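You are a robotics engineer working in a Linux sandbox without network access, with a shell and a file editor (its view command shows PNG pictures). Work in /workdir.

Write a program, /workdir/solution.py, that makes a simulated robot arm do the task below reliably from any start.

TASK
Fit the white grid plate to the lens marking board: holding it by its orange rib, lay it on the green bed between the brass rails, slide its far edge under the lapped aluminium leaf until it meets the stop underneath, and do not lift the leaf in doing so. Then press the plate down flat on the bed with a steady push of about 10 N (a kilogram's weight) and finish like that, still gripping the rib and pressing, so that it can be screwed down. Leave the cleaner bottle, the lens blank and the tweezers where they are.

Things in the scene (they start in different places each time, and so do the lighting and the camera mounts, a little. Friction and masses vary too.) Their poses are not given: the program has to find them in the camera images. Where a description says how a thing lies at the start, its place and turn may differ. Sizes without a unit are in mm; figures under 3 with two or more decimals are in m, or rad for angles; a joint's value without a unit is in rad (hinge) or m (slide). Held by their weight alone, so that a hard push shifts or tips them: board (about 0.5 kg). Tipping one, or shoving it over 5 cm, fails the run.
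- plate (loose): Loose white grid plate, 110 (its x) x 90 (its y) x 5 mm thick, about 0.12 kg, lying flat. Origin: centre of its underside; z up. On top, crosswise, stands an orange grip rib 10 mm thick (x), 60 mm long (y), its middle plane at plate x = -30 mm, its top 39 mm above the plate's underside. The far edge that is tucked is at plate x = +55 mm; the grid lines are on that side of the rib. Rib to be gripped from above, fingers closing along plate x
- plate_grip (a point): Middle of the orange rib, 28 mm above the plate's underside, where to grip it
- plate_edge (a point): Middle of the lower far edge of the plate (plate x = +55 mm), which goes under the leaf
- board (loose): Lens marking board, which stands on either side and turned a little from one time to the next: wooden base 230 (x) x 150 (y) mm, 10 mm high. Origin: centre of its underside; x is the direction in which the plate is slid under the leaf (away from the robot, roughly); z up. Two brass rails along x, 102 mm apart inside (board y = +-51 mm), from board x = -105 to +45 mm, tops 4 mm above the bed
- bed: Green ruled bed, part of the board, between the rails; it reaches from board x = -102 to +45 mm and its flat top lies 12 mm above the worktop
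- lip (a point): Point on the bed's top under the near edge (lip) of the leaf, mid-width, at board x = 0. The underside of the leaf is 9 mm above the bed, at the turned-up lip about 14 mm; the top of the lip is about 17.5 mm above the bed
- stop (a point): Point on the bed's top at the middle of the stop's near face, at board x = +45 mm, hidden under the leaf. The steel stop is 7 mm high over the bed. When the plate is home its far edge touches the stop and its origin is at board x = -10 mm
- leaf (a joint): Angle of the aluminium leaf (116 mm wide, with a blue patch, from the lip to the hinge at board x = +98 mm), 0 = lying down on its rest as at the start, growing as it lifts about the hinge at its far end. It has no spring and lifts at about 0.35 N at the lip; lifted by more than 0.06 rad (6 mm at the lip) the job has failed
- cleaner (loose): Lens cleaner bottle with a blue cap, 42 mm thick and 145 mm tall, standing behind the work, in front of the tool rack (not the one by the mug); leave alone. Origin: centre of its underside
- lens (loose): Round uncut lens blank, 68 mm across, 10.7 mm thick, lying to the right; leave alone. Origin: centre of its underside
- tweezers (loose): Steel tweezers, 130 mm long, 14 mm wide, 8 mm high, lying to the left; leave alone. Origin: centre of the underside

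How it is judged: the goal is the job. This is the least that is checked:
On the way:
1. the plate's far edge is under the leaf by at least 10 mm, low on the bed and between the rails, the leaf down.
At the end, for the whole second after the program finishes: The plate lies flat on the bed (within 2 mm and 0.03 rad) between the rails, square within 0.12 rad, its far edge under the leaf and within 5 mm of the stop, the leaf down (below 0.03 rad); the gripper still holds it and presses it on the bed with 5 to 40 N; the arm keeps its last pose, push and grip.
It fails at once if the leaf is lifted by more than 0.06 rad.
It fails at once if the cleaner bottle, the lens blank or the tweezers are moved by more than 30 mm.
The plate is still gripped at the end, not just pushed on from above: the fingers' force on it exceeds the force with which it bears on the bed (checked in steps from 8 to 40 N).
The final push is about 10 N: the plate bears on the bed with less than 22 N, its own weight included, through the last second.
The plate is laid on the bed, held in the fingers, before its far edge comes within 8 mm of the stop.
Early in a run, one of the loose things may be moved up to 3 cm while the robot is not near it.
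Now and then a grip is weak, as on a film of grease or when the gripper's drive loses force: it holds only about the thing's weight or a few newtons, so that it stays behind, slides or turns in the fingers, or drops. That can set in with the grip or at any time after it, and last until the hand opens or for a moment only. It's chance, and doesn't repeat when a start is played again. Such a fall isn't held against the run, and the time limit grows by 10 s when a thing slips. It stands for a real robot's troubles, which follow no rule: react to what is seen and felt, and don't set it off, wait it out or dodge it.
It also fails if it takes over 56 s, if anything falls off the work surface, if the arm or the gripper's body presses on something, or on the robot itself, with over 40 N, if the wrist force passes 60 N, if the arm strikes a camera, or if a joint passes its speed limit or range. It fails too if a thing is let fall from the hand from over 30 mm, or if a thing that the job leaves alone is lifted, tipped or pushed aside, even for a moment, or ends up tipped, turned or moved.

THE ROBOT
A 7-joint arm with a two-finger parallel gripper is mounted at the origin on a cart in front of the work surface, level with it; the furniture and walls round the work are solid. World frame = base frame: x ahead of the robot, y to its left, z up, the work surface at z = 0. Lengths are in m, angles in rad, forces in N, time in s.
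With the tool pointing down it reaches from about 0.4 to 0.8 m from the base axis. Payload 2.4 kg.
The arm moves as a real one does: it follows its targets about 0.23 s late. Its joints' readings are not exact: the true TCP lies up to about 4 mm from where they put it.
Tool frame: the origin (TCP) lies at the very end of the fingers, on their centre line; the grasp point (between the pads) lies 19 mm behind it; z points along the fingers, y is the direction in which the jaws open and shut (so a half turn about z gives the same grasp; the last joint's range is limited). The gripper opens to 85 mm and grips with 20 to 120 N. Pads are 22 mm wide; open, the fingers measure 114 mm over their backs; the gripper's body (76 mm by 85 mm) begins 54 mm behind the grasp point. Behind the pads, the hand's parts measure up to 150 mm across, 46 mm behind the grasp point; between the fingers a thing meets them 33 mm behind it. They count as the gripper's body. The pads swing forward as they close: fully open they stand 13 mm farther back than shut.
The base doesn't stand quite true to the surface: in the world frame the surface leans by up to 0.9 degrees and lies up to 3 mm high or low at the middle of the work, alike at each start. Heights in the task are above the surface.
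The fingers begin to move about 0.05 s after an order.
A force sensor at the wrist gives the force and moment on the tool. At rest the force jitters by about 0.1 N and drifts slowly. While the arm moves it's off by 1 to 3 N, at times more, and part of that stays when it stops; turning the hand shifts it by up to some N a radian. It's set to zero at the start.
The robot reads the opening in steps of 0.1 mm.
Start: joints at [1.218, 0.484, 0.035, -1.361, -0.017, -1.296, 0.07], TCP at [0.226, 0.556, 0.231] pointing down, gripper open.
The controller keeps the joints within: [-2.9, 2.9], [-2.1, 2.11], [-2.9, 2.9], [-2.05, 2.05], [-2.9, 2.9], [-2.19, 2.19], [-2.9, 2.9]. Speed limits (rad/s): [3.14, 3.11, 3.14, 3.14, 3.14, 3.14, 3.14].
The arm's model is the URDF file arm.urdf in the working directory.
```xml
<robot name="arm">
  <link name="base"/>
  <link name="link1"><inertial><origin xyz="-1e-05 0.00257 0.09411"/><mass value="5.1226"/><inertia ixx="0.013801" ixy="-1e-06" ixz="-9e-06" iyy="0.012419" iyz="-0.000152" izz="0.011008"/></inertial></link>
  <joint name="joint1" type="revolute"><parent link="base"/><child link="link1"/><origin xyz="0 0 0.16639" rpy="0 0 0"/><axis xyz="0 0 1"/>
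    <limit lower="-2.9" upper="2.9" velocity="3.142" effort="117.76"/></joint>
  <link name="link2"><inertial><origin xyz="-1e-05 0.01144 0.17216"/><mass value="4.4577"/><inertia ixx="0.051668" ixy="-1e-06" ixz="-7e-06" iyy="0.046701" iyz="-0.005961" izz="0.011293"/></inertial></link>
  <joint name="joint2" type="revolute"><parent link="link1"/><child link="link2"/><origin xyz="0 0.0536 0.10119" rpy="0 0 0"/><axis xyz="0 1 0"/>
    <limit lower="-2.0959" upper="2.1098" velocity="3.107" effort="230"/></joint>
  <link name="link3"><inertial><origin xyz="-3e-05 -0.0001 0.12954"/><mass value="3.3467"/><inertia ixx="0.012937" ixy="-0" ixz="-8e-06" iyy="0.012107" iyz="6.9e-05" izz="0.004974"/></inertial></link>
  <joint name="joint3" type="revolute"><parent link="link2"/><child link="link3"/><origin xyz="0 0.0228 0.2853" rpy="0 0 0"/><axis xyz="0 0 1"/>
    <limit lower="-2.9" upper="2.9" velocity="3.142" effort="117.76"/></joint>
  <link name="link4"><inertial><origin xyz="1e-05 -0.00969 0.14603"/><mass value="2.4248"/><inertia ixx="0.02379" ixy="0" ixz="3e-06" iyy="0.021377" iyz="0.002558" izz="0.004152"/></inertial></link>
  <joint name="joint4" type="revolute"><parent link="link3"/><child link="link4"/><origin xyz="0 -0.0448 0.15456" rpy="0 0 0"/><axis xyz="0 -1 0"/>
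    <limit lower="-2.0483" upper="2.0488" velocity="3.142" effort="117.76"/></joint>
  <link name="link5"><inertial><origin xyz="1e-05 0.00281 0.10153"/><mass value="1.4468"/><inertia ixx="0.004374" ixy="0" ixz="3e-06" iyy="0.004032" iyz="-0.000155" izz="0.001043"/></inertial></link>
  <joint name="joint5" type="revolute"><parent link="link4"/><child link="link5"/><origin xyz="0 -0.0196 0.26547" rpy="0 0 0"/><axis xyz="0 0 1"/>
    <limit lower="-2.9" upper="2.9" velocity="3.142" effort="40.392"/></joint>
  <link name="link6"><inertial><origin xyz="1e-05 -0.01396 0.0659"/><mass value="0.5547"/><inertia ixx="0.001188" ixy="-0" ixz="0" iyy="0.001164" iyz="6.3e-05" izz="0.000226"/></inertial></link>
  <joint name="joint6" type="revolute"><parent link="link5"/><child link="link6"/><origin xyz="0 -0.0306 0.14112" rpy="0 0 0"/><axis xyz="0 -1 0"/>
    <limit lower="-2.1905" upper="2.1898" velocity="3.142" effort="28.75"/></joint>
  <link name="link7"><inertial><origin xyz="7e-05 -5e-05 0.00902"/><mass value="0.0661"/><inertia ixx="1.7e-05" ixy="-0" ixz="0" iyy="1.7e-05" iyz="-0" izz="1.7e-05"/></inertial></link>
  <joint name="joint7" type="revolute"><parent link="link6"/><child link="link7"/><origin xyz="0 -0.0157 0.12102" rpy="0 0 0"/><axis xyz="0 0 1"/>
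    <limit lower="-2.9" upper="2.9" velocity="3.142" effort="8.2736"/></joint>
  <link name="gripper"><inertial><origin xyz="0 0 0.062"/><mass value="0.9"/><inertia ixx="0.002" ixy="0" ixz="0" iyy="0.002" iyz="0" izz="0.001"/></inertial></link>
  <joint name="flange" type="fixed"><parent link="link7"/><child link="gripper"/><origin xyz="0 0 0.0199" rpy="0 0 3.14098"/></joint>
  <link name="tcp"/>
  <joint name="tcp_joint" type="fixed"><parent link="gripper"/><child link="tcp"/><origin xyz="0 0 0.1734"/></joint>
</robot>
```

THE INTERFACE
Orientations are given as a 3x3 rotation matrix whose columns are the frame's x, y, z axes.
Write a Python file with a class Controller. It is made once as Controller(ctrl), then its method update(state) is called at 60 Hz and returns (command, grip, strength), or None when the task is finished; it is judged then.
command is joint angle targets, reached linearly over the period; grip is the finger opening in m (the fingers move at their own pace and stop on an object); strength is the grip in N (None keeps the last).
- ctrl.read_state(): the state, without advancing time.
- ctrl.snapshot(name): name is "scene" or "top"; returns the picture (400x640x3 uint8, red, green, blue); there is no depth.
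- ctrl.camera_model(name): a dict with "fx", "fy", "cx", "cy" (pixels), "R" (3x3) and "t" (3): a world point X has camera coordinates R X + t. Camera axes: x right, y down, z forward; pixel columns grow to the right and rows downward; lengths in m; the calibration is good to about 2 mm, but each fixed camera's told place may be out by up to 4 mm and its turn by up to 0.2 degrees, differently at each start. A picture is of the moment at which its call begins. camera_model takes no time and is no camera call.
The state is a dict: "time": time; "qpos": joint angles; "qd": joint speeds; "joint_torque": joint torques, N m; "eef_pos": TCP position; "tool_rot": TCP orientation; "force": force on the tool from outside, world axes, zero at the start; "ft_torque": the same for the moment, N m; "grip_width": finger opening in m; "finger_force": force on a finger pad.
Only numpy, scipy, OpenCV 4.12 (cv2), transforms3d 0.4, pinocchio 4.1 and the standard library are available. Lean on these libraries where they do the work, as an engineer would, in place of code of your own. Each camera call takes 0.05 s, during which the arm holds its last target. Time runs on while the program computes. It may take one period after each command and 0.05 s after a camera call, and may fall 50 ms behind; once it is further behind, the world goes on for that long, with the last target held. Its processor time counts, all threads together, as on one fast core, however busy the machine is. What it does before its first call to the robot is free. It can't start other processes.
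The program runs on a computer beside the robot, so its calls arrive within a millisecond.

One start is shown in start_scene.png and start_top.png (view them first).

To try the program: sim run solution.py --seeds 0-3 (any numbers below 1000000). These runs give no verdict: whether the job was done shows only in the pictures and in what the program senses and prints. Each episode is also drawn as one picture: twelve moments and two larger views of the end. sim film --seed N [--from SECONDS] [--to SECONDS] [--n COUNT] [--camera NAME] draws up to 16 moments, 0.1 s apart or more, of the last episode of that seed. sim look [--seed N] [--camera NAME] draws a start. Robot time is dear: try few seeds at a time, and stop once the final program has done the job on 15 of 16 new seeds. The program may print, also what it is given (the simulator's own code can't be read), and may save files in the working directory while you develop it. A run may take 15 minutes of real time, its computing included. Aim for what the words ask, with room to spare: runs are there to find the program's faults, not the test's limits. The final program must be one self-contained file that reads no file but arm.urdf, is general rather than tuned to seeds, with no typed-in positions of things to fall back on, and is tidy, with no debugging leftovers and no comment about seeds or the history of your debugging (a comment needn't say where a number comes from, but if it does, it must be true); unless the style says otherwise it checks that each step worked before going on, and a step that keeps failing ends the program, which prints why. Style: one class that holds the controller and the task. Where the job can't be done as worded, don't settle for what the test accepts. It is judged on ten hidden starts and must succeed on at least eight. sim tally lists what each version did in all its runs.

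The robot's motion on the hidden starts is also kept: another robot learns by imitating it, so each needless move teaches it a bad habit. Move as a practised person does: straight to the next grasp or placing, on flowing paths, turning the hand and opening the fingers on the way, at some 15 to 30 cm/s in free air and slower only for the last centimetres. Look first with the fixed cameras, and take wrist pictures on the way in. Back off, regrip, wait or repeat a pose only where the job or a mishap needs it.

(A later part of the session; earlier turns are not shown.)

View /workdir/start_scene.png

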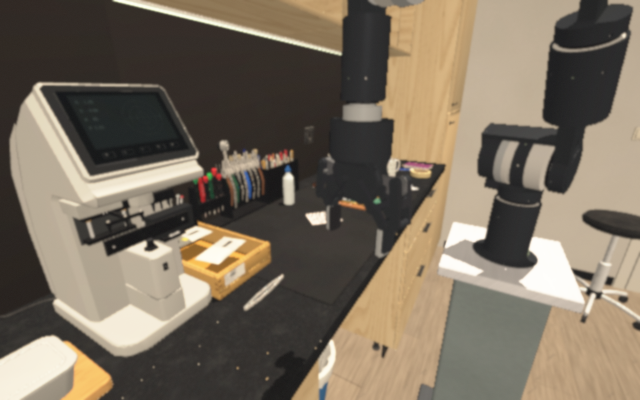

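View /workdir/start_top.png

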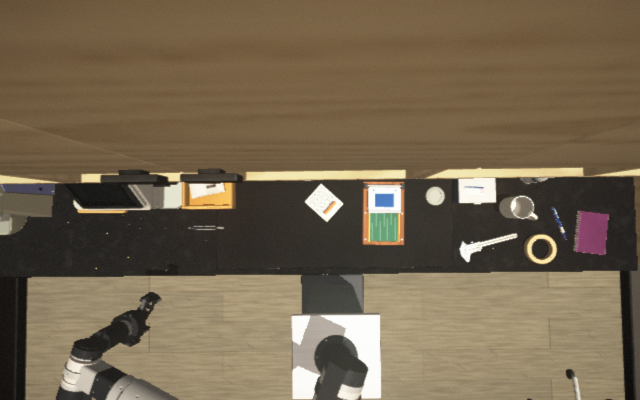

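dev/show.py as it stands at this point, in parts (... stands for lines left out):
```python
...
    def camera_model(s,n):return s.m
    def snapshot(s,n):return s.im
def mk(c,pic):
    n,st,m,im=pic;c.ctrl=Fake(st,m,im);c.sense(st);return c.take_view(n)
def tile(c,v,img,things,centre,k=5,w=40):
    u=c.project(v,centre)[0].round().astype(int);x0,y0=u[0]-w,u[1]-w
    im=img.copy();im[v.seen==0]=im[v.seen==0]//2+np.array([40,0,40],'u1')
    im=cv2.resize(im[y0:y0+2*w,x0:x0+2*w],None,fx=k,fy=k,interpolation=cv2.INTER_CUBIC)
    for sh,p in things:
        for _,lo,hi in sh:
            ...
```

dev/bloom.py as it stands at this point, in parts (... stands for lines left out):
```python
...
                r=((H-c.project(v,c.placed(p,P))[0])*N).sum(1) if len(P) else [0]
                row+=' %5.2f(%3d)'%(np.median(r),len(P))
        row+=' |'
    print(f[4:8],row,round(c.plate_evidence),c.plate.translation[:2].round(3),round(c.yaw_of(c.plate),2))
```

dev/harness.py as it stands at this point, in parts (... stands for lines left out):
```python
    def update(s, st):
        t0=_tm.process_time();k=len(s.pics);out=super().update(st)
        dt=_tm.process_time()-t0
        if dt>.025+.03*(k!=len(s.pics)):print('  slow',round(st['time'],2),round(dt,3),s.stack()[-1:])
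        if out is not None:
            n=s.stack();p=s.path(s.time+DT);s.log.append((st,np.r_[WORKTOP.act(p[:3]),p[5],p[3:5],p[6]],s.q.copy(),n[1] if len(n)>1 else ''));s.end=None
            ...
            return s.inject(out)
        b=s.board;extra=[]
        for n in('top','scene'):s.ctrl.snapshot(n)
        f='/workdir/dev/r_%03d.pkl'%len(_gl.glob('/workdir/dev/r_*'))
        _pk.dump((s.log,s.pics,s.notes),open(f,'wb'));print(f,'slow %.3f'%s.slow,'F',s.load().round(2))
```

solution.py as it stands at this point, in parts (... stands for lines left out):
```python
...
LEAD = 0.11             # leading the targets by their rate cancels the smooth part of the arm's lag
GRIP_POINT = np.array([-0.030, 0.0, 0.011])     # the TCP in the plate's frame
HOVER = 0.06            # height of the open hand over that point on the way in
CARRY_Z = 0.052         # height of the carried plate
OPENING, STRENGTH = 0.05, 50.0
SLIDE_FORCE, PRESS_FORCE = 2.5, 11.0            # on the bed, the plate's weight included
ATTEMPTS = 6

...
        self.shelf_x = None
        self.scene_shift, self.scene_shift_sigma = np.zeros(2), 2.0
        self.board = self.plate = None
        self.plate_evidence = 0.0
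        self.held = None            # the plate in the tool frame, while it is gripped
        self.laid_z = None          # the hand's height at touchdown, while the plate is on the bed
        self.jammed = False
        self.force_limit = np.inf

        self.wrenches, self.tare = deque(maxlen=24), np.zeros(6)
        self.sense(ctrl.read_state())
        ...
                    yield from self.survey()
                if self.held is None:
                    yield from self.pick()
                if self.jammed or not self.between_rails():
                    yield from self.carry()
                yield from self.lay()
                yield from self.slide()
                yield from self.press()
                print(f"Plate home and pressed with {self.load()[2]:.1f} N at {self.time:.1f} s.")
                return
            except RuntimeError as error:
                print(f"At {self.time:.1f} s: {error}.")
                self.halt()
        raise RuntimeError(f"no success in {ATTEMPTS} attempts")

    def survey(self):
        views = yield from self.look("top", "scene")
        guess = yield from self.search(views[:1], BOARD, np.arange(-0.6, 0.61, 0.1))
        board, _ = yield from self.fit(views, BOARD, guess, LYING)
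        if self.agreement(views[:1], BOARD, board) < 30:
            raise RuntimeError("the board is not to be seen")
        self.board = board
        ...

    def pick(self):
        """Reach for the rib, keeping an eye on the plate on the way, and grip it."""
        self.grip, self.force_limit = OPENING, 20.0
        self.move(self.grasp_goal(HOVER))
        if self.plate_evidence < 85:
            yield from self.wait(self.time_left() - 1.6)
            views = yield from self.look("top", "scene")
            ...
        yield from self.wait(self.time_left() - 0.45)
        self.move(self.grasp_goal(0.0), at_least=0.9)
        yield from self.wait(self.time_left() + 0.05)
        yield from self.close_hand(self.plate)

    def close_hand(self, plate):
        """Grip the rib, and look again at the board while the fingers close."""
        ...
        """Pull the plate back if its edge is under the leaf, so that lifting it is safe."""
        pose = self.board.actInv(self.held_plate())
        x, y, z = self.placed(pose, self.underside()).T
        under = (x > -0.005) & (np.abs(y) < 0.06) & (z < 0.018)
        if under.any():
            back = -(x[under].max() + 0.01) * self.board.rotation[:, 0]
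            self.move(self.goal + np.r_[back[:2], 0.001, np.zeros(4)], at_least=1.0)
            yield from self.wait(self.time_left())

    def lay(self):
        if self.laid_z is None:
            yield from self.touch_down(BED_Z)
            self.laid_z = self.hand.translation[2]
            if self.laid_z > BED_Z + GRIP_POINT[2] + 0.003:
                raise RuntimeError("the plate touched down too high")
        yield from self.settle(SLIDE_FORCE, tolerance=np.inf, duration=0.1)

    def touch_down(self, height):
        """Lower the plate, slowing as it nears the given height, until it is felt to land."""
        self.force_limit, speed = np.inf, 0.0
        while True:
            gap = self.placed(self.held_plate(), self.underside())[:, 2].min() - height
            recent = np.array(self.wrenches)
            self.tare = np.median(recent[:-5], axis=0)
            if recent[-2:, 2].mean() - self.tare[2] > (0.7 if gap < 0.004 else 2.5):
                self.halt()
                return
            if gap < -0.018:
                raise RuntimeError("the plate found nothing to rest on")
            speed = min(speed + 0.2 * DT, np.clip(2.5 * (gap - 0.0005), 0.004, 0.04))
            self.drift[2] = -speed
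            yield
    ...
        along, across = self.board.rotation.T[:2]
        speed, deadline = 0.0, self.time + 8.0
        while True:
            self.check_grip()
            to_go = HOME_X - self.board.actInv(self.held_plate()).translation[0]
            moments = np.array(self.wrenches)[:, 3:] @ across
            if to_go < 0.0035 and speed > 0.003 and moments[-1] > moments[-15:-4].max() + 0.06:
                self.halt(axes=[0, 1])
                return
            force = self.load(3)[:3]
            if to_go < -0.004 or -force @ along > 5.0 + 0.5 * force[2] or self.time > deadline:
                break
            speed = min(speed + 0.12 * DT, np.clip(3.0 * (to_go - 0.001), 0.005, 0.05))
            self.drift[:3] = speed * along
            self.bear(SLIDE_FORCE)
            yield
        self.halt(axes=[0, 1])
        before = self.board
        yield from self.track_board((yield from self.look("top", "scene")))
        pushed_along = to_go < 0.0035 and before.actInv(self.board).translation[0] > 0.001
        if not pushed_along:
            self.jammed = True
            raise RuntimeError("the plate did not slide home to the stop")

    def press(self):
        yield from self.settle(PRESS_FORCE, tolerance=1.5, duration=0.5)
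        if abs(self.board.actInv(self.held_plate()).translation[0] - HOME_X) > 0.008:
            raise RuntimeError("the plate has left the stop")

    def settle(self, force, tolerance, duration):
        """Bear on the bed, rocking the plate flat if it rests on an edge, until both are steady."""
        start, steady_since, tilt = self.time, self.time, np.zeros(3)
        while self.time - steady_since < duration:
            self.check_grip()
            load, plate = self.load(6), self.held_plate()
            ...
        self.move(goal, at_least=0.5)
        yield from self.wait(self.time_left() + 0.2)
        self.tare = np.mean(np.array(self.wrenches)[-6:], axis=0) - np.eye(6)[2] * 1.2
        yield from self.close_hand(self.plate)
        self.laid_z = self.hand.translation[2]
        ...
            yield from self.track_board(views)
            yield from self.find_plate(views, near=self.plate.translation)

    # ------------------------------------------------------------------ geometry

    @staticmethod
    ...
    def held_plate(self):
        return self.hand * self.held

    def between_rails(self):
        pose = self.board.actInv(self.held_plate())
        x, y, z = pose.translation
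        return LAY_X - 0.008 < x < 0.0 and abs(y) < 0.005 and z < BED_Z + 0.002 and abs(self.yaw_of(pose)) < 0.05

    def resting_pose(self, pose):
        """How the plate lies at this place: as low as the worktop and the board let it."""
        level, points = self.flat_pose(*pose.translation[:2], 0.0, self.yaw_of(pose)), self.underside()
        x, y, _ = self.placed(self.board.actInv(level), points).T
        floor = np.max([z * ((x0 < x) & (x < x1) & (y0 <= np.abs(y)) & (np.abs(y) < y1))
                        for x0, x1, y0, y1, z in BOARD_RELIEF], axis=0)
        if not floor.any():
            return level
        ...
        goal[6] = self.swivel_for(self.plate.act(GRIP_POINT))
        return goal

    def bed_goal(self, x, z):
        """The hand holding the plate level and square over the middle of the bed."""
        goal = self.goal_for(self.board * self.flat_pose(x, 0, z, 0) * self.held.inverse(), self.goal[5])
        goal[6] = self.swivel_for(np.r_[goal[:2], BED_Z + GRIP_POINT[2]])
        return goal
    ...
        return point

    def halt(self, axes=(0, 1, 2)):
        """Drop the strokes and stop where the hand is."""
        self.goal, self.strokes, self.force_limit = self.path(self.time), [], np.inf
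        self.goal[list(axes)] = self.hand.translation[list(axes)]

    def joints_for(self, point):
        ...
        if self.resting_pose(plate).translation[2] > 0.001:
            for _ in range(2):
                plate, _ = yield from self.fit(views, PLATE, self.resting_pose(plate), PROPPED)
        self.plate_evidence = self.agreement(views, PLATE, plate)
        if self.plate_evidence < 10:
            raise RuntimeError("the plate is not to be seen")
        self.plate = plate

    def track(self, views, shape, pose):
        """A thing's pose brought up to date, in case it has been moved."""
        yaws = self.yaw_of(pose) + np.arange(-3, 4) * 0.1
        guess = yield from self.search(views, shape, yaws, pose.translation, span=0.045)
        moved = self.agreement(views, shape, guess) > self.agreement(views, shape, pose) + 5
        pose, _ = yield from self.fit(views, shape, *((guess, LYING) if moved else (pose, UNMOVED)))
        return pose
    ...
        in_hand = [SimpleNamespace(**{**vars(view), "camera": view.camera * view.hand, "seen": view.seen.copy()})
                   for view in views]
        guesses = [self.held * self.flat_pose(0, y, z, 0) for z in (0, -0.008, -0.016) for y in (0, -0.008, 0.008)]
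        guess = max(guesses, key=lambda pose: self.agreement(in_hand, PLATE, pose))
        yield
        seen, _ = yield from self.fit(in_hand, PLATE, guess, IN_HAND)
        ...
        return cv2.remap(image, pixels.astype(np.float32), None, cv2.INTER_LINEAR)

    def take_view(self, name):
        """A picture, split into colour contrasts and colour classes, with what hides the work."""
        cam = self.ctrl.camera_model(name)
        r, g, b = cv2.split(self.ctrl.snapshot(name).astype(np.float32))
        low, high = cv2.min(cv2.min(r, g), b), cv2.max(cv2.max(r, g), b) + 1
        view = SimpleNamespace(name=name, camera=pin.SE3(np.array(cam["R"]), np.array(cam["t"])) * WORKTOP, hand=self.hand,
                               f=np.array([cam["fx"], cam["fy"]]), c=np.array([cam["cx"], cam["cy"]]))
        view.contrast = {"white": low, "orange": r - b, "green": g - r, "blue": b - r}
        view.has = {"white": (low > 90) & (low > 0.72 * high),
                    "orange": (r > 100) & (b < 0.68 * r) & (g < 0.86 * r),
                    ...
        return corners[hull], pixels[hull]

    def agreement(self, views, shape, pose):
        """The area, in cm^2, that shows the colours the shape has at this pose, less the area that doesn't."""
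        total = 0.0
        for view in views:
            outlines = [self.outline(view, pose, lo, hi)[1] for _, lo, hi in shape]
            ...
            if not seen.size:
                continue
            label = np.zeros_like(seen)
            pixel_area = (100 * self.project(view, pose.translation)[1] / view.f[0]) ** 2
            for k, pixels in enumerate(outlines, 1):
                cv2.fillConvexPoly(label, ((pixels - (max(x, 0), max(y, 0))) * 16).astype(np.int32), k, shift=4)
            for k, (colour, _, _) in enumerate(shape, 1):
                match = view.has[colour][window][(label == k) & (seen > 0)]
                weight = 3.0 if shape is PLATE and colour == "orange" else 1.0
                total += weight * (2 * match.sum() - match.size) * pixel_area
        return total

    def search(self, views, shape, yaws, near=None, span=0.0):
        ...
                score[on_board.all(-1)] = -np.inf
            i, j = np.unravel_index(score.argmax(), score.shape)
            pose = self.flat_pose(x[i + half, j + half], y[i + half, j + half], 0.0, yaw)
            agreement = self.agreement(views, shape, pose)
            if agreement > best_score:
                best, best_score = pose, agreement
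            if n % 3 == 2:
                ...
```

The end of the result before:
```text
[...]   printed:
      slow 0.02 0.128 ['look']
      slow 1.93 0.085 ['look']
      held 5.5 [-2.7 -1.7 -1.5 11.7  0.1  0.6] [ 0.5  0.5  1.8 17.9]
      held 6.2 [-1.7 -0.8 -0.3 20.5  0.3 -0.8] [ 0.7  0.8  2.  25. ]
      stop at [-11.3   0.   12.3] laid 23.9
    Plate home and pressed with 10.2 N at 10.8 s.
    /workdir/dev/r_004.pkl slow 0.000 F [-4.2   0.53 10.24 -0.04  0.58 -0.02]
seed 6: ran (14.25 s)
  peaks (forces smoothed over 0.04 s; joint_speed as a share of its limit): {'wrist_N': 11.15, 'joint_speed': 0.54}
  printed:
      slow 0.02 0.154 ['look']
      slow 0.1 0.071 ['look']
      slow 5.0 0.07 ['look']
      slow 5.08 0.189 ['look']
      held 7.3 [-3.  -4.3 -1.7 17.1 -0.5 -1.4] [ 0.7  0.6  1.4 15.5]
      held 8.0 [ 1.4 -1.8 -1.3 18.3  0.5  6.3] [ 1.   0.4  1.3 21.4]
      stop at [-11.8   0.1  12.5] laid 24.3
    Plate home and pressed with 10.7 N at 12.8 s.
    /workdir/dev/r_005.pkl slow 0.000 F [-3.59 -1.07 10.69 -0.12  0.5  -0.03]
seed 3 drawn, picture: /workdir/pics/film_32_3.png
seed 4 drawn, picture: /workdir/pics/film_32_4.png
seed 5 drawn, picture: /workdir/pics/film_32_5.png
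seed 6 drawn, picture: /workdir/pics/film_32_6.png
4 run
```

```bash
cd /workdir; python dev/show.py dev/r_00[2-5].pkl 6; python dev/plot.py dev/r_003.pkl
```

View /workdir/dev/o1.png

View /workdir/dev/o.png

View /workdir/pics/film_32_4.png

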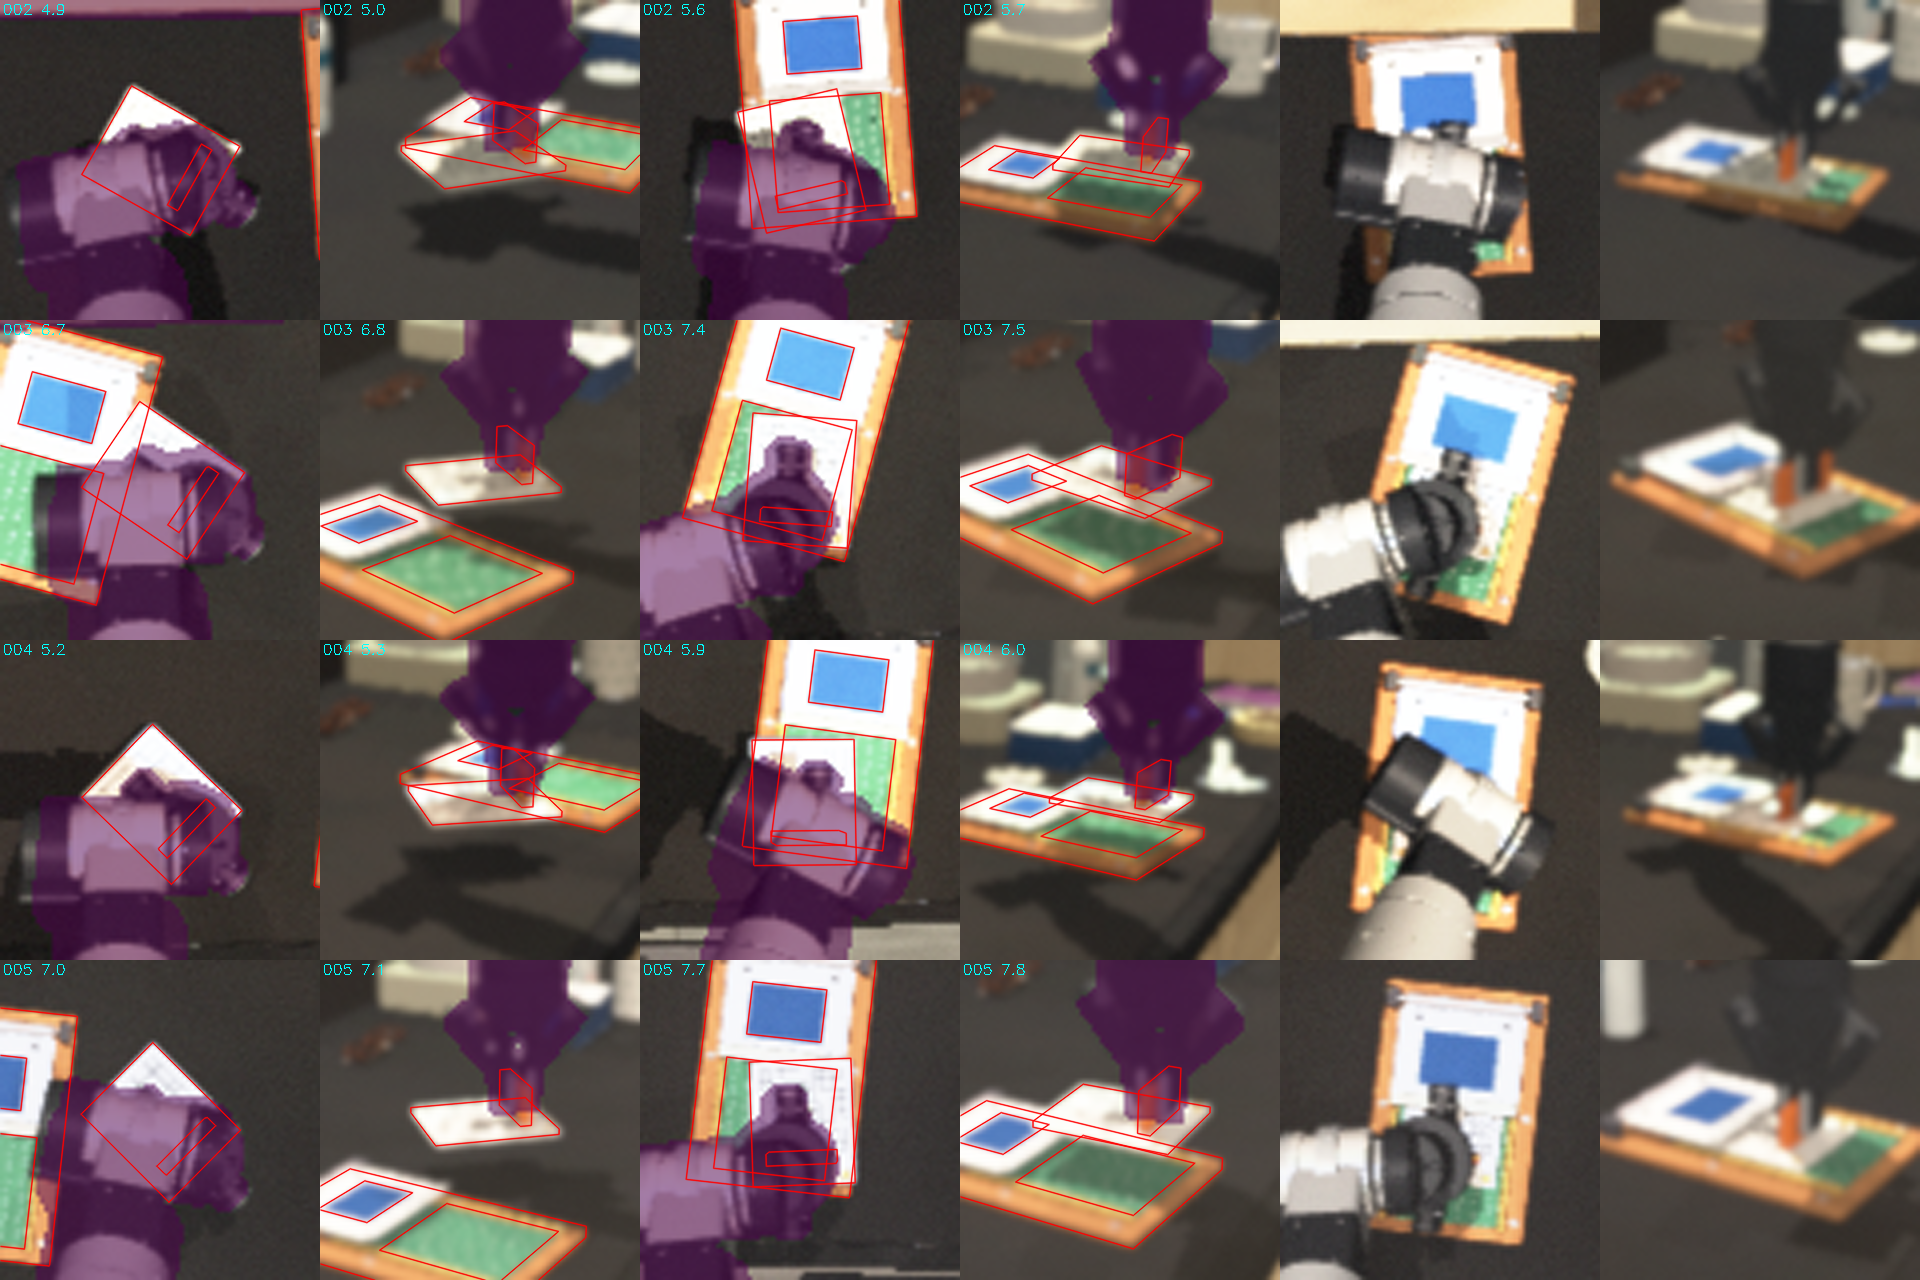

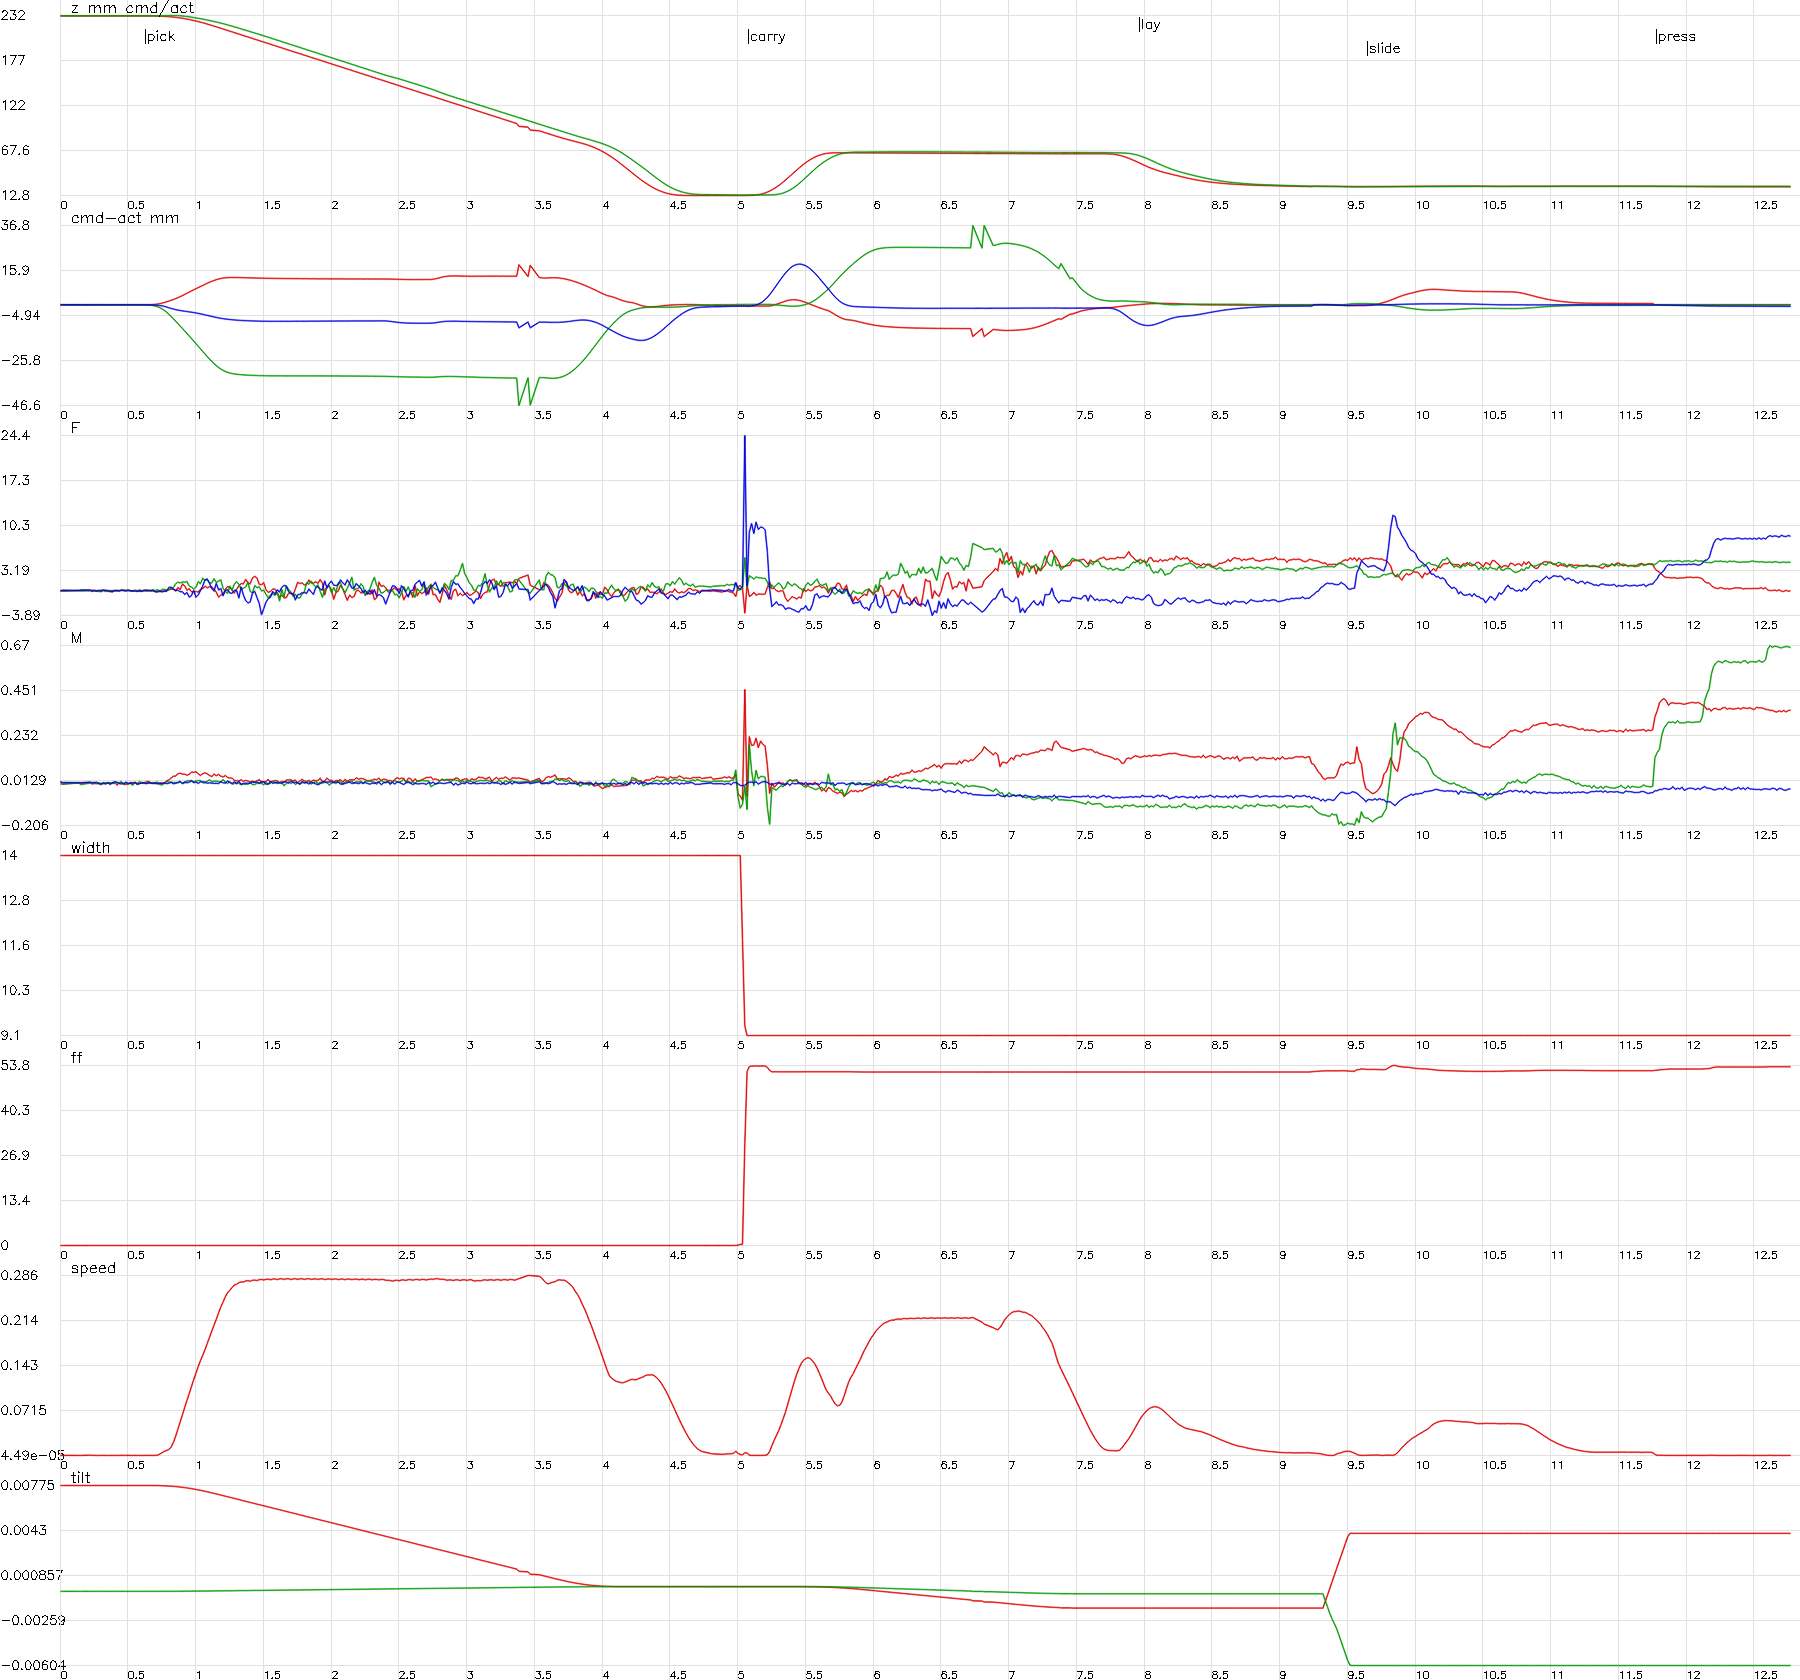

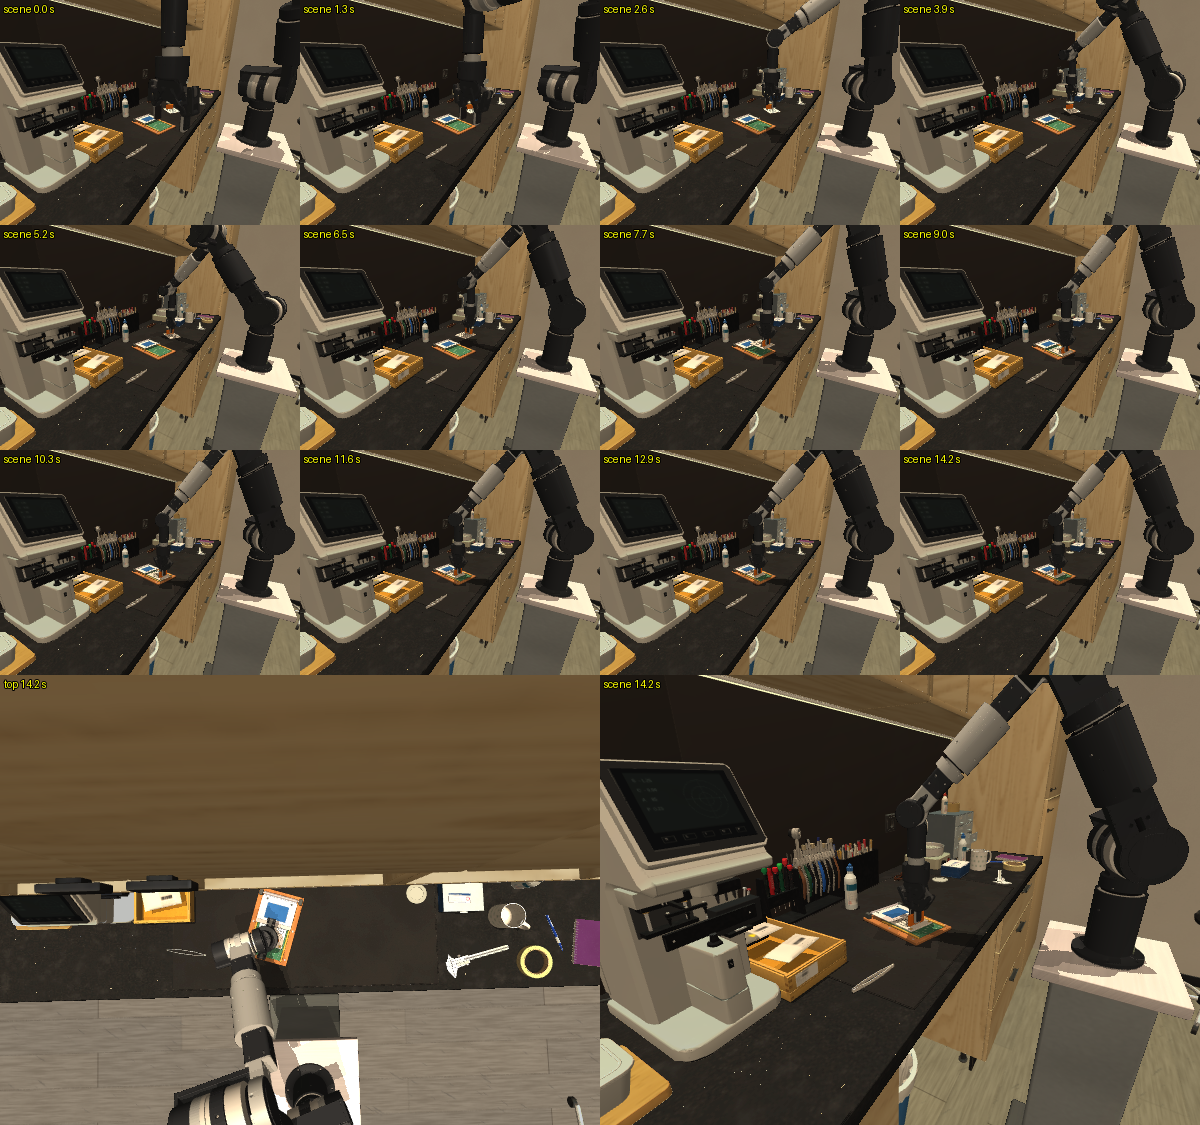

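```bash
cd /workdir; python - <<'E'
s=open('solution.py').read()
def rep(a,b):
    global s
    assert s.count(a)==1,(s.count(a),a);s=s.replace(a,b)
def block(start,end,new):
    global s
    a=s.index("    def "+start+"(");b=s.index("    def "+end+"(") if not end.startswith('#') else s.index("    "+end);s=s[:a]+new+"\n"+s[b:]
rep("        self.jammed = False\n        self.force_limit = np.inf\n","        self.jammed = self.at_stop = False\n        self.in_free_air = False    # while set, any hard contact is a mishap\n")
rep("        self.plate_evidence = 0.0\n","        self.plate_hidden = False   # whether much of the plate was out of sight when it was found\n")
rep("""                if self.jammed or not self.between_rails():
                    yield from self.carry()
                yield from self.lay()
                yield from self.slide()
""","""                if self.jammed or not self.between_rails(self.held_plate()):
                    yield from self.carry()
                    yield from self.lay()
                if not self.at_stop:
                    yield from self.slide()
""")
rep("""                self.halt()
        raise""","""                self.halt(axes=[])
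        raise""")
rep("self.agreement(views[:1], BOARD, board) < 30","self.agreement(views[:1], BOARD, board)[0] < 30")
rep("self.grip, self.force_limit = OPENING, 20.0","self.grip, self.in_free_air, self.at_stop = OPENING, True, False")
rep("if self.plate_evidence < 85:","if self.plate_hidden and self.time_left() > 1.6:")
block("close_hand","draw_out",'''    def close_hand(self):
        """Grip the rib, and look again at the board while the fingers close."""
        self.in_free_air = False
        self.tare = np.array(self.wrenches)[-6:].mean(0) - PLATE_WEIGHT * np.eye(6)[2]
        for _ in range(3):
            self.grip, deadline = 0.0, self.time + 1.0
            yield from self.track_board((yield from self.look("top", "scene")))
            while not self.grip_is_firm() and self.time < deadline:
                yield
            if not 0.006 < self.state["grip_width"] < 0.013:
                raise RuntimeError("the fingers did not close on the rib")
            if self.grip_is_firm():
                self.held = self.hand.actInv(self.plate)
                self.laid_z = self.hand.translation[2] if self.between_rails(self.plate) else None
                return
            self.grip = AJAR
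            yield from self.wait(0.35)
        raise RuntimeError("the grip stays weak")

    def carry(self):
        """Take the plate to just above the bed, correcting for how it lies in the fingers."""
        yield from self.draw_out()
        self.laid_z, self.jammed, self.at_stop = None, False, False
        rise = max(CARRY_Z - self.held_plate().translation[2], 0.025)
        self.move(self.goal + rise * np.eye(7)[2], at_least=0.7)
        yield from self.wait(0.25)
        self.in_free_air = True
        self.move(self.bed_goal(CARRY_Z), at_least=1.0)
        arrival = self.time + self.time_left()
        for lead in (0.9, 0.15):
            yield from self.wait(arrival - lead - self.time)
            yield from self.track_held((yield from self.look("top", "scene")))
            self.move(self.bed_goal(LOW_Z), at_least=arrival + 0.45 - self.time)
        yield from self.wait(self.time_left() - 0.35)
''')
rep("under = (x > -0.005) & (np.abs(y) < 0.06) & (z < 0.018)","under = (-0.005 < x) & (x < 0.055) & (np.abs(y) < 0.06) & (z < 0.018)")
block("lay","slide",'''    def lay(self):
        yield from self.touch_down(BED_Z, overrun=0.003)
        self.laid_z = self.hand.translation[2]
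        if not -0.002 < self.laid_z - BED_Z - GRIP_POINT[2] < 0.0035:
            raise RuntimeError("the plate did not meet the bed at the expected height")
        yield from self.settle(SLIDE_FORCE, tolerance=np.inf, duration=0.1)

    def touch_down(self, height, overrun):
        """Lower the plate, slowing as it nears the given height, until it is felt to land."""
        self.in_free_air, speed = False, 0.0
        while True:
            gap = self.placed(self.held_plate(), self.underside())[:, 2].min() - height
            recent = np.array(self.wrenches)
            self.tare = np.median(recent[:-5], axis=0)
            if gap < -overrun or recent[-2:, 2].mean() - self.tare[2] > (0.7 if gap < 0.003 else 2.5):
                self.halt()
                return
            speed = min(speed + 0.15 * DT, np.clip(2.8 * (gap - 0.0003), 0.004, 0.04))
            self.drift[2] = -speed
            yield
''')
rep("""                self.halt(axes=[0, 1])
                return
""","""                self.halt(axes=[0, 1])
                self.at_stop = True
                return
""")
rep("""        pushed_along = to_go < 0.0035 and before.actInv(self.board).translation[0] > 0.001
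        if not pushed_along:
""","""        # A board that has been nudged along shows the contact too.
        self.at_stop = to_go < 0.0035 and before.actInv(self.board).translation[0] > 0.001
        if not self.at_stop:
""")
rep("""            raise RuntimeError("the plate has left the stop")""","""            self.at_stop = False
            raise RuntimeError("the plate has left the stop")""")
block("check_grip","# ------------------------------------------------------------------ geometry",'''    # ------------------------------------------------------------------ mishaps

    def grip_is_firm(self):
        return self.state["finger_force"] > 0.65 * STRENGTH

    def check_grip(self):
        if not self.grip_is_firm():
            raise RuntimeError("the grip has gone weak")
        if self.hand.translation[2] < self.laid_z - 0.0025:
            raise RuntimeError("the rib slides in the fingers")

    def mishap(self):
        """What has gone wrong in this period, if anything."""
        if self.held is not None and self.state["grip_width"] < 0.004:
            self.forget_grip()
            return "the plate has left the fingers"
        if self.in_free_air and np.linalg.norm(np.array(self.wrenches)[-2:, :3].mean(0)) > 18.0:
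            self.halt()
            return "the hand has run into something"
        return None

    def forget_grip(self):
        self.plate, self.held, self.laid_z = self.resting_pose(self.held_plate()), None, None

    def recover(self):
        """Get back to a state from which the task can go on."""
        if self.plate is None:
            yield from self.survey()
        elif self.laid_z is not None:
            yield from self.regrip()
        else:
            if self.held is not None:
                yield from self.touch_down(self.resting_pose(self.held_plate()).translation[2], overrun=0.012)
                self.forget_grip()
            yield from self.find_again()

    def regrip(self):
        """Let the plate lie on the bed and take a fresh grip on its rib."""
        self.forget_grip()
        self.plate = self.flat_pose(*self.plate.translation[:2], BED_Z, self.yaw_of(self.plate))
        self.grip = AJAR
        yield from self.wait(0.2)
        goal = self.goal.copy()
        goal[2:5] = BED_Z + GRIP_POINT[2], 0.0, 0.0
        self.move(goal)
        yield from self.wait(self.time_left() + 0.2)
        yield from self.close_hand()
        if self.board.actInv(self.plate).translation[0] < LAY_X + 0.008:
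            yield from self.track_held((yield from self.look("top", "scene")))

    def find_again(self):
        """Lift the open hand clear and find the plate, stepping aside if the view from above is needed."""
        self.grip = OPENING
        yield from self.wait(0.1)
        clear = self.goal.copy()
        clear[2:5] = max(clear[2], self.plate.translation[2] + GRIP_POINT[2] + HOVER), 0.0, 0.0
        self.move(clear)
        yield from self.wait(self.time_left() + 0.1)
        if self.plate.translation[2] < 0.001:
            views = yield from self.look("scene")
            plate = yield from self.track(views, PLATE, self.plate)
            area, share = self.agreement(views, PLATE, plate)
            if area > 20 and share > 0.6 and self.resting_pose(plate).translation[2] < 0.001:
                self.plate = plate
                return
        y = self.plate.translation[1]
        y += -0.2 if y < -0.14 else min(0.2, 0.48 - y)
        clear[:3] = np.sqrt(max(0.44 ** 2 - y ** 2, 0.3 ** 2)), y, 0.12
        clear[5], clear[6] = np.arctan2(y, clear[0]) + np.clip(clear[5] - np.arctan2(y, clear[0]), -2.5, 2.5), 0.0
        self.move(clear)
        yield from self.wait(self.time_left() - 0.1)
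        views = yield from self.look("top", "scene")
        yield from self.track_board(views)
        yield from self.find_plate(views, near=self.plate.translation)
''')
rep("yield from self.close_hand(self.plate)","yield from self.close_hand()")
rep("""    def between_rails(self):
        pose = self.board.actInv(self.held_plate())
""","""    def between_rails(self, plate):
        pose = self.board.actInv(plate)
""")
rep("""points = self.flat_pose(*pose.translation[:2], 0.0, self.yaw_of(pose)), self.underside()
""","""points = self.flat_pose(*pose.translation[:2], 0.0, self.yaw_of(pose)), self.underside()
        if self.between_rails(level):
            return level * self.flat_pose(0, 0, BED_Z, 0)
""")
rep("def bed_goal(self, x, z)","def bed_goal(self, z)");rep("self.flat_pose(x, 0, z, 0) * self.held.inverse()","self.flat_pose(LAY_X, 0, z, 0) * self.held.inverse()")
rep('''        """Drop the strokes and stop where the hand is."""
        self.goal, self.strokes, self.force_limit = self.path(self.time), [], np.inf
''','''        """Drop the strokes; stop dead along the given axes and run out softly along the others."""
        self.goal, self.strokes = self.path(self.time + LEAD), []
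        self.ahead, self.in_free_air = 0.0, False
''')
rep("CARRY_Z = 0.052         # height of the carried plate\nOPENING, STRENGTH = 0.05, 50.0\n","CARRY_Z, LOW_Z = 0.052, 0.033   # height of the carried plate on the way, and on arrival over the bed\nOPENING, AJAR, STRENGTH = 0.05, 0.025, 50.0\nPLATE_WEIGHT = 1.2\n")
rep("""        self.plate_evidence = self.agreement(views, PLATE, plate)
        if self.plate_evidence < 10:
            raise RuntimeError("the plate is not to be seen")
        self.plate = plate
""","""        area, share = self.agreement(views, PLATE, plate)
        if area < 5 or share < 0.3:
            raise RuntimeError("the plate is not to be seen")
        self.plate, self.plate_hidden = plate, self.agreement(views[:1], PLATE, plate)[0] < 70
""")
rep("self.agreement(views, shape, guess) > self.agreement(views, shape, pose) + 5","self.agreement(views, shape, guess)[0] > self.agreement(views, shape, pose)[0] + 5")
rep("self.agreement(in_hand, PLATE, pose))","self.agreement(in_hand, PLATE, pose)[0])")
rep("agreement = self.agreement(views, shape, pose)\n","agreement = self.agreement(views, shape, pose)[0]\n")
rep('''"""The area, in cm^2, that shows the colours the shape has at this pose, less the area that doesn't."""
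        total = 0.0''','''"""The area that shows the shape's colours at this pose less the area that doesn't.

        Returned in cm^2 and as a share of the area in sight; the plate's rib counts threefold.
        """
        total, in_sight = 0.0, 1e-6''')
rep("pixel_area\n        return total","pixel_area\n                in_sight += weight * match.size * pixel_area\n        return total, total / in_sight")
rep("""        r, g, b = cv2.split(self.ctrl.snapshot(name).astype(np.float32))
        low, high = cv2.min(cv2.min(r, g), b), cv2.max(cv2.max(r, g), b) + 1
""","")
rep("""        view.contrast =""","""        bounds = np.array([(x, y, z) for x in (0.25, 0.8) for y in (-0.48, 0.44) for z in (0.0, 0.13)])
        corners = self.project(view, bounds)[0].astype(int)
        (left, top), (right, bottom) = np.maximum(corners.min(0), 0), corners.max(0)
        view.c = view.c - (left, top)
        r, g, b = cv2.split(self.ctrl.snapshot(name)[top:bottom, left:right].astype(np.float32))
        low, high = cv2.min(cv2.min(r, g), b), cv2.max(cv2.max(r, g), b)
        view.contrast =""")
rep('"""A picture, split into colour contrasts and colour classes, with what hides the work."""','"""A picture of the work, split into colour contrasts and colour classes, and what is hidden in it."""')
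open('solution.py','w').write(s)

s=open('dev/show.py').read()
s=s.replace("c.sense(st);return c.take_view(n)","c.sense(st);v=c.take_view(n);o=(np.array([m['cx'],m['cy']])-v.c).round().astype(int);v.img=im[o[1]:o[1]+v.seen.shape[0],o[0]:o[0]+v.seen.shape[1]];return v")
s=s.replace("im=img.copy();","im=v.img.copy();").replace("im=cv2.resize(im[y0:y0+2*w,x0:x0+2*w]","im=np.pad(im,((99,99),(99,99),(0,0)));im=cv2.resize(im[y0+99:y0+2*w+99,x0+99:x0+2*w+99]")
open('dev/show.py','w').write(s)
s=open('dev/bloom.py').read().replace("round(c.plate_evidence)","np.round(c.agreement(V,S.PLATE,c.plate),2),c.plate_hidden,V[0].seen.shape,V[1].seen.shape")
open('dev/bloom.py','w').write(s)
s=open('dev/harness.py').read()
s=s.replace("        f='/workdir","        T=np.array([l[0]['time'] for l in s.log]);print('  gaps',[(round(t,1),round(g,2)) for t,g in zip(T.tolist(),np.diff(T).tolist()) if g>.08]) if np.diff(T).max()>.08 else 0\n        f='/workdir").replace("dt>.025+.03*","dt>.025+.3*").replace("'slow %.3f'%s.slow,","")
open('dev/harness.py','w').write(s)
E
python dev/bloom.py | cut -c1-5,120-; dev/go 41;dev/go 47; dev/go 20; dev/go 60
```

```text
g_00  [157.65   0.85] False (168, 283) (163, 275) [ 0.518 -0.018] -2.78
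g_01  [195.93   0.84] False (173, 283) (162, 270) [0.447 0.113] -0.35
g_02  [154.7    0.68] False (171, 279) (165, 275) [0.419 0.157] -0.81
g_03  [134.32   0.77] False (168, 278) (165, 272) [0.516 0.133] 1.28
g_04  [162.7    0.69] False (177, 286) (164, 268) [ 0.518 -0.184] 2.49
g_05  [184.96   0.75] False (169, 278) (158, 267) [0.481 0.296] 1.99
g_06  [148.84   0.77] False (170, 278) (163, 265) [ 0.57  -0.259] 1.96
g_07  [167.39   0.71] False (172, 283) (160, 273) [0.475 0.171] -1.67
g_08  [87.49  0.6 ] False (172, 281) (161, 269) [ 0.522 -0.211] 0.52
g_09  [121.23   0.63] True (167, 279) (155, 267) [0.658 0.051] -0.51
g_10  [104.25   0.76] False (172, 278) (157, 270) [ 0.474 -0.258] 0.95
g_11  [178.23   0.85] False (171, 286) (161, 267) [0.509 0.2  ] -2.75
h_20  [169.64   0.84] False (170, 278) (160, 273) [ 0.612 -0.193] -0.78
h_23  [162.54   0.71] False (170, 277) (166, 277) [ 0.601 -0.29 ] -1.45
h_30  [89.27  0.59] False (169, 279) (165, 270) [ 0.585 -0.294] -3.07
h_37  [116.45   0.63] True (169, 279) (170, 275) [0.626 0.094] -1.56
h_41  [97.25  0.84] True (167, 283) (167, 276) [ 0.646 -0.224] 2.24
h_47  [51.49  0.81] True (176, 286) (168, 271) [ 0.669 -0.081] 2.01
h_58  [125.12   0.8 ] False (167, 278) (164, 268) [ 0.601 -0.175] -1.81
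h_60  [123.32   0.84] True (171, 284) (162, 268) [0.636 0.221] -2.55
h_70  [157.75   0.81] False (169, 279) (159, 270) [ 0.467 -0.1  ] -2.54
seed 41: ran (14.77 s, 0.07 s of it while the program computed)
  peaks (forces smoothed over 0.04 s; joint_speed as a share of its limit): {'wrist_N': 12.32, 'joint_speed': 0.55}
  printed:
      slow 0.17 0.346 ['search']
      slow 3.15 0.253 ['search']
      held 7.2 [-3.3 -2.3 -2.8 15.3 -0.3 -0.6] [ 1.   0.8  1.4 15.6]
      held 8.0 [-1.3 -3.3 -1.7 21.1 -0.1 -0. ] [ 0.9  0.4  1.2 16.5]
      stop at [-9.5 -0.  12.2] laid 24.2
    Plate home and pressed with 12.3 N at 13.3 s.
    /workdir/dev/r_006.pkl F [-5.29 -1.54 12.31 -0.25  0.84 -0.02]
seed 41 drawn, picture: /workdir/pics/film_33_41.png
1 run
seed 47: ran (14.25 s, 0.07 s of it while the program computed)
  peaks (forces smoothed over 0.04 s; joint_speed as a share of its limit): {'wrist_N': 11.9, 'joint_speed': 0.63}
  printed:
      slow 0.17 0.208 ['search']
      moved 2.7667 B [-13.3  13.1  -0. ] 0.003
      slow 2.77 0.158 ['search']
      slow 2.82 0.027 ['search']
      held 6.8 [ 2.3 -3.6 -3.  10.5  0.2  8. ] [ 0.5  0.5  1.3 16.2]
      held 7.6 [-0.9  5.6 -0.9 21.2  0.5 -0.9] [ 1.2  0.4  1.2 19.5]
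      stop at [-9.9  0.1 12.1] laid 23.9
    Plate home and pressed with 12.1 N at 12.8 s.
    /workdir/dev/r_007.pkl F [-3.74 -0.21 12.09 -0.13  0.51  0.05]
seed 47 drawn, picture: /workdir/pics/film_34_47.png
1 run
seed 20: ran (15.59 s, 0.19 s of it while the program computed)
  peaks (forces smoothed over 0.04 s; joint_speed as a share of its limit): {'wrist_N': 14.61, 'joint_speed': 0.31}
  printed:
      slow 0.17 0.056 ['search']
      held 6.8 [ -1.  -18.3  -2.1  50.6   0.2  -2.2] [ 0.5  0.5  1.4 22.6]
      held 7.6 [-2.4  0.9 -4.4 27.7  0.2 -1.8] [ 0.5  0.4  1.3 19.8]
    At 8.2 s: the plate did not meet the bed at the expected height.
      held 9.6 [ 0.1 -0.7  0.3 20.4 -0.2 -2.3] [ 0.6  0.4  1.3 19.2]
    At 9.6 s: the grip has gone weak.
      held 11.0 [ 0.   0.1  0.4 21.7 -0.3 -2.8] [ 0.6  0.4  1.3 18.2]
      stop at [-10.7  -0.3  12.1] laid 23.0
    Plate home and pressed with 10.6 N at 14.0 s.
    /workdir/dev/r_008.pkl F [-4.370e+00  1.010e+00  1.065e+01  1.000e-02  6.600e-01 -2.000e-02]
seed 20 drawn, picture: /workdir/pics/film_35_20.png
1 run
seed 60: ran (13.07 s)
  peaks (forces smoothed over 0.04 s; joint_speed as a share of its limit): {'wrist_N': 10.97, 'joint_speed': 0.41}
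  printed:
      slow 0.17 0.744 ['search']
      moved 1.85 B [ 2.6 16.6  0. ] 0.002
      slow 1.85 0.08 ['search']
      held 6.3 [-2.  -8.2 -1.1 11.6  0.2  6.3] [ 1.6  0.4  1.6 22.9]
      held 7.1 [ 0.   1.3 -0.4 28.2  0.  -0.1] [ 5.   0.6  1.6 18.3]
      stop at [-12.2  -0.1  11.9] laid 23.8
    Plate home and pressed with 11.5 N at 11.7 s.
    /workdir/dev/r_009.pkl F [-3.840e+00  4.100e-01  1.155e+01  1.000e-02  4.600e-01  2.000e-02]
seed 60 drawn, picture: /workdir/pics/film_36_60.png
1 run
```

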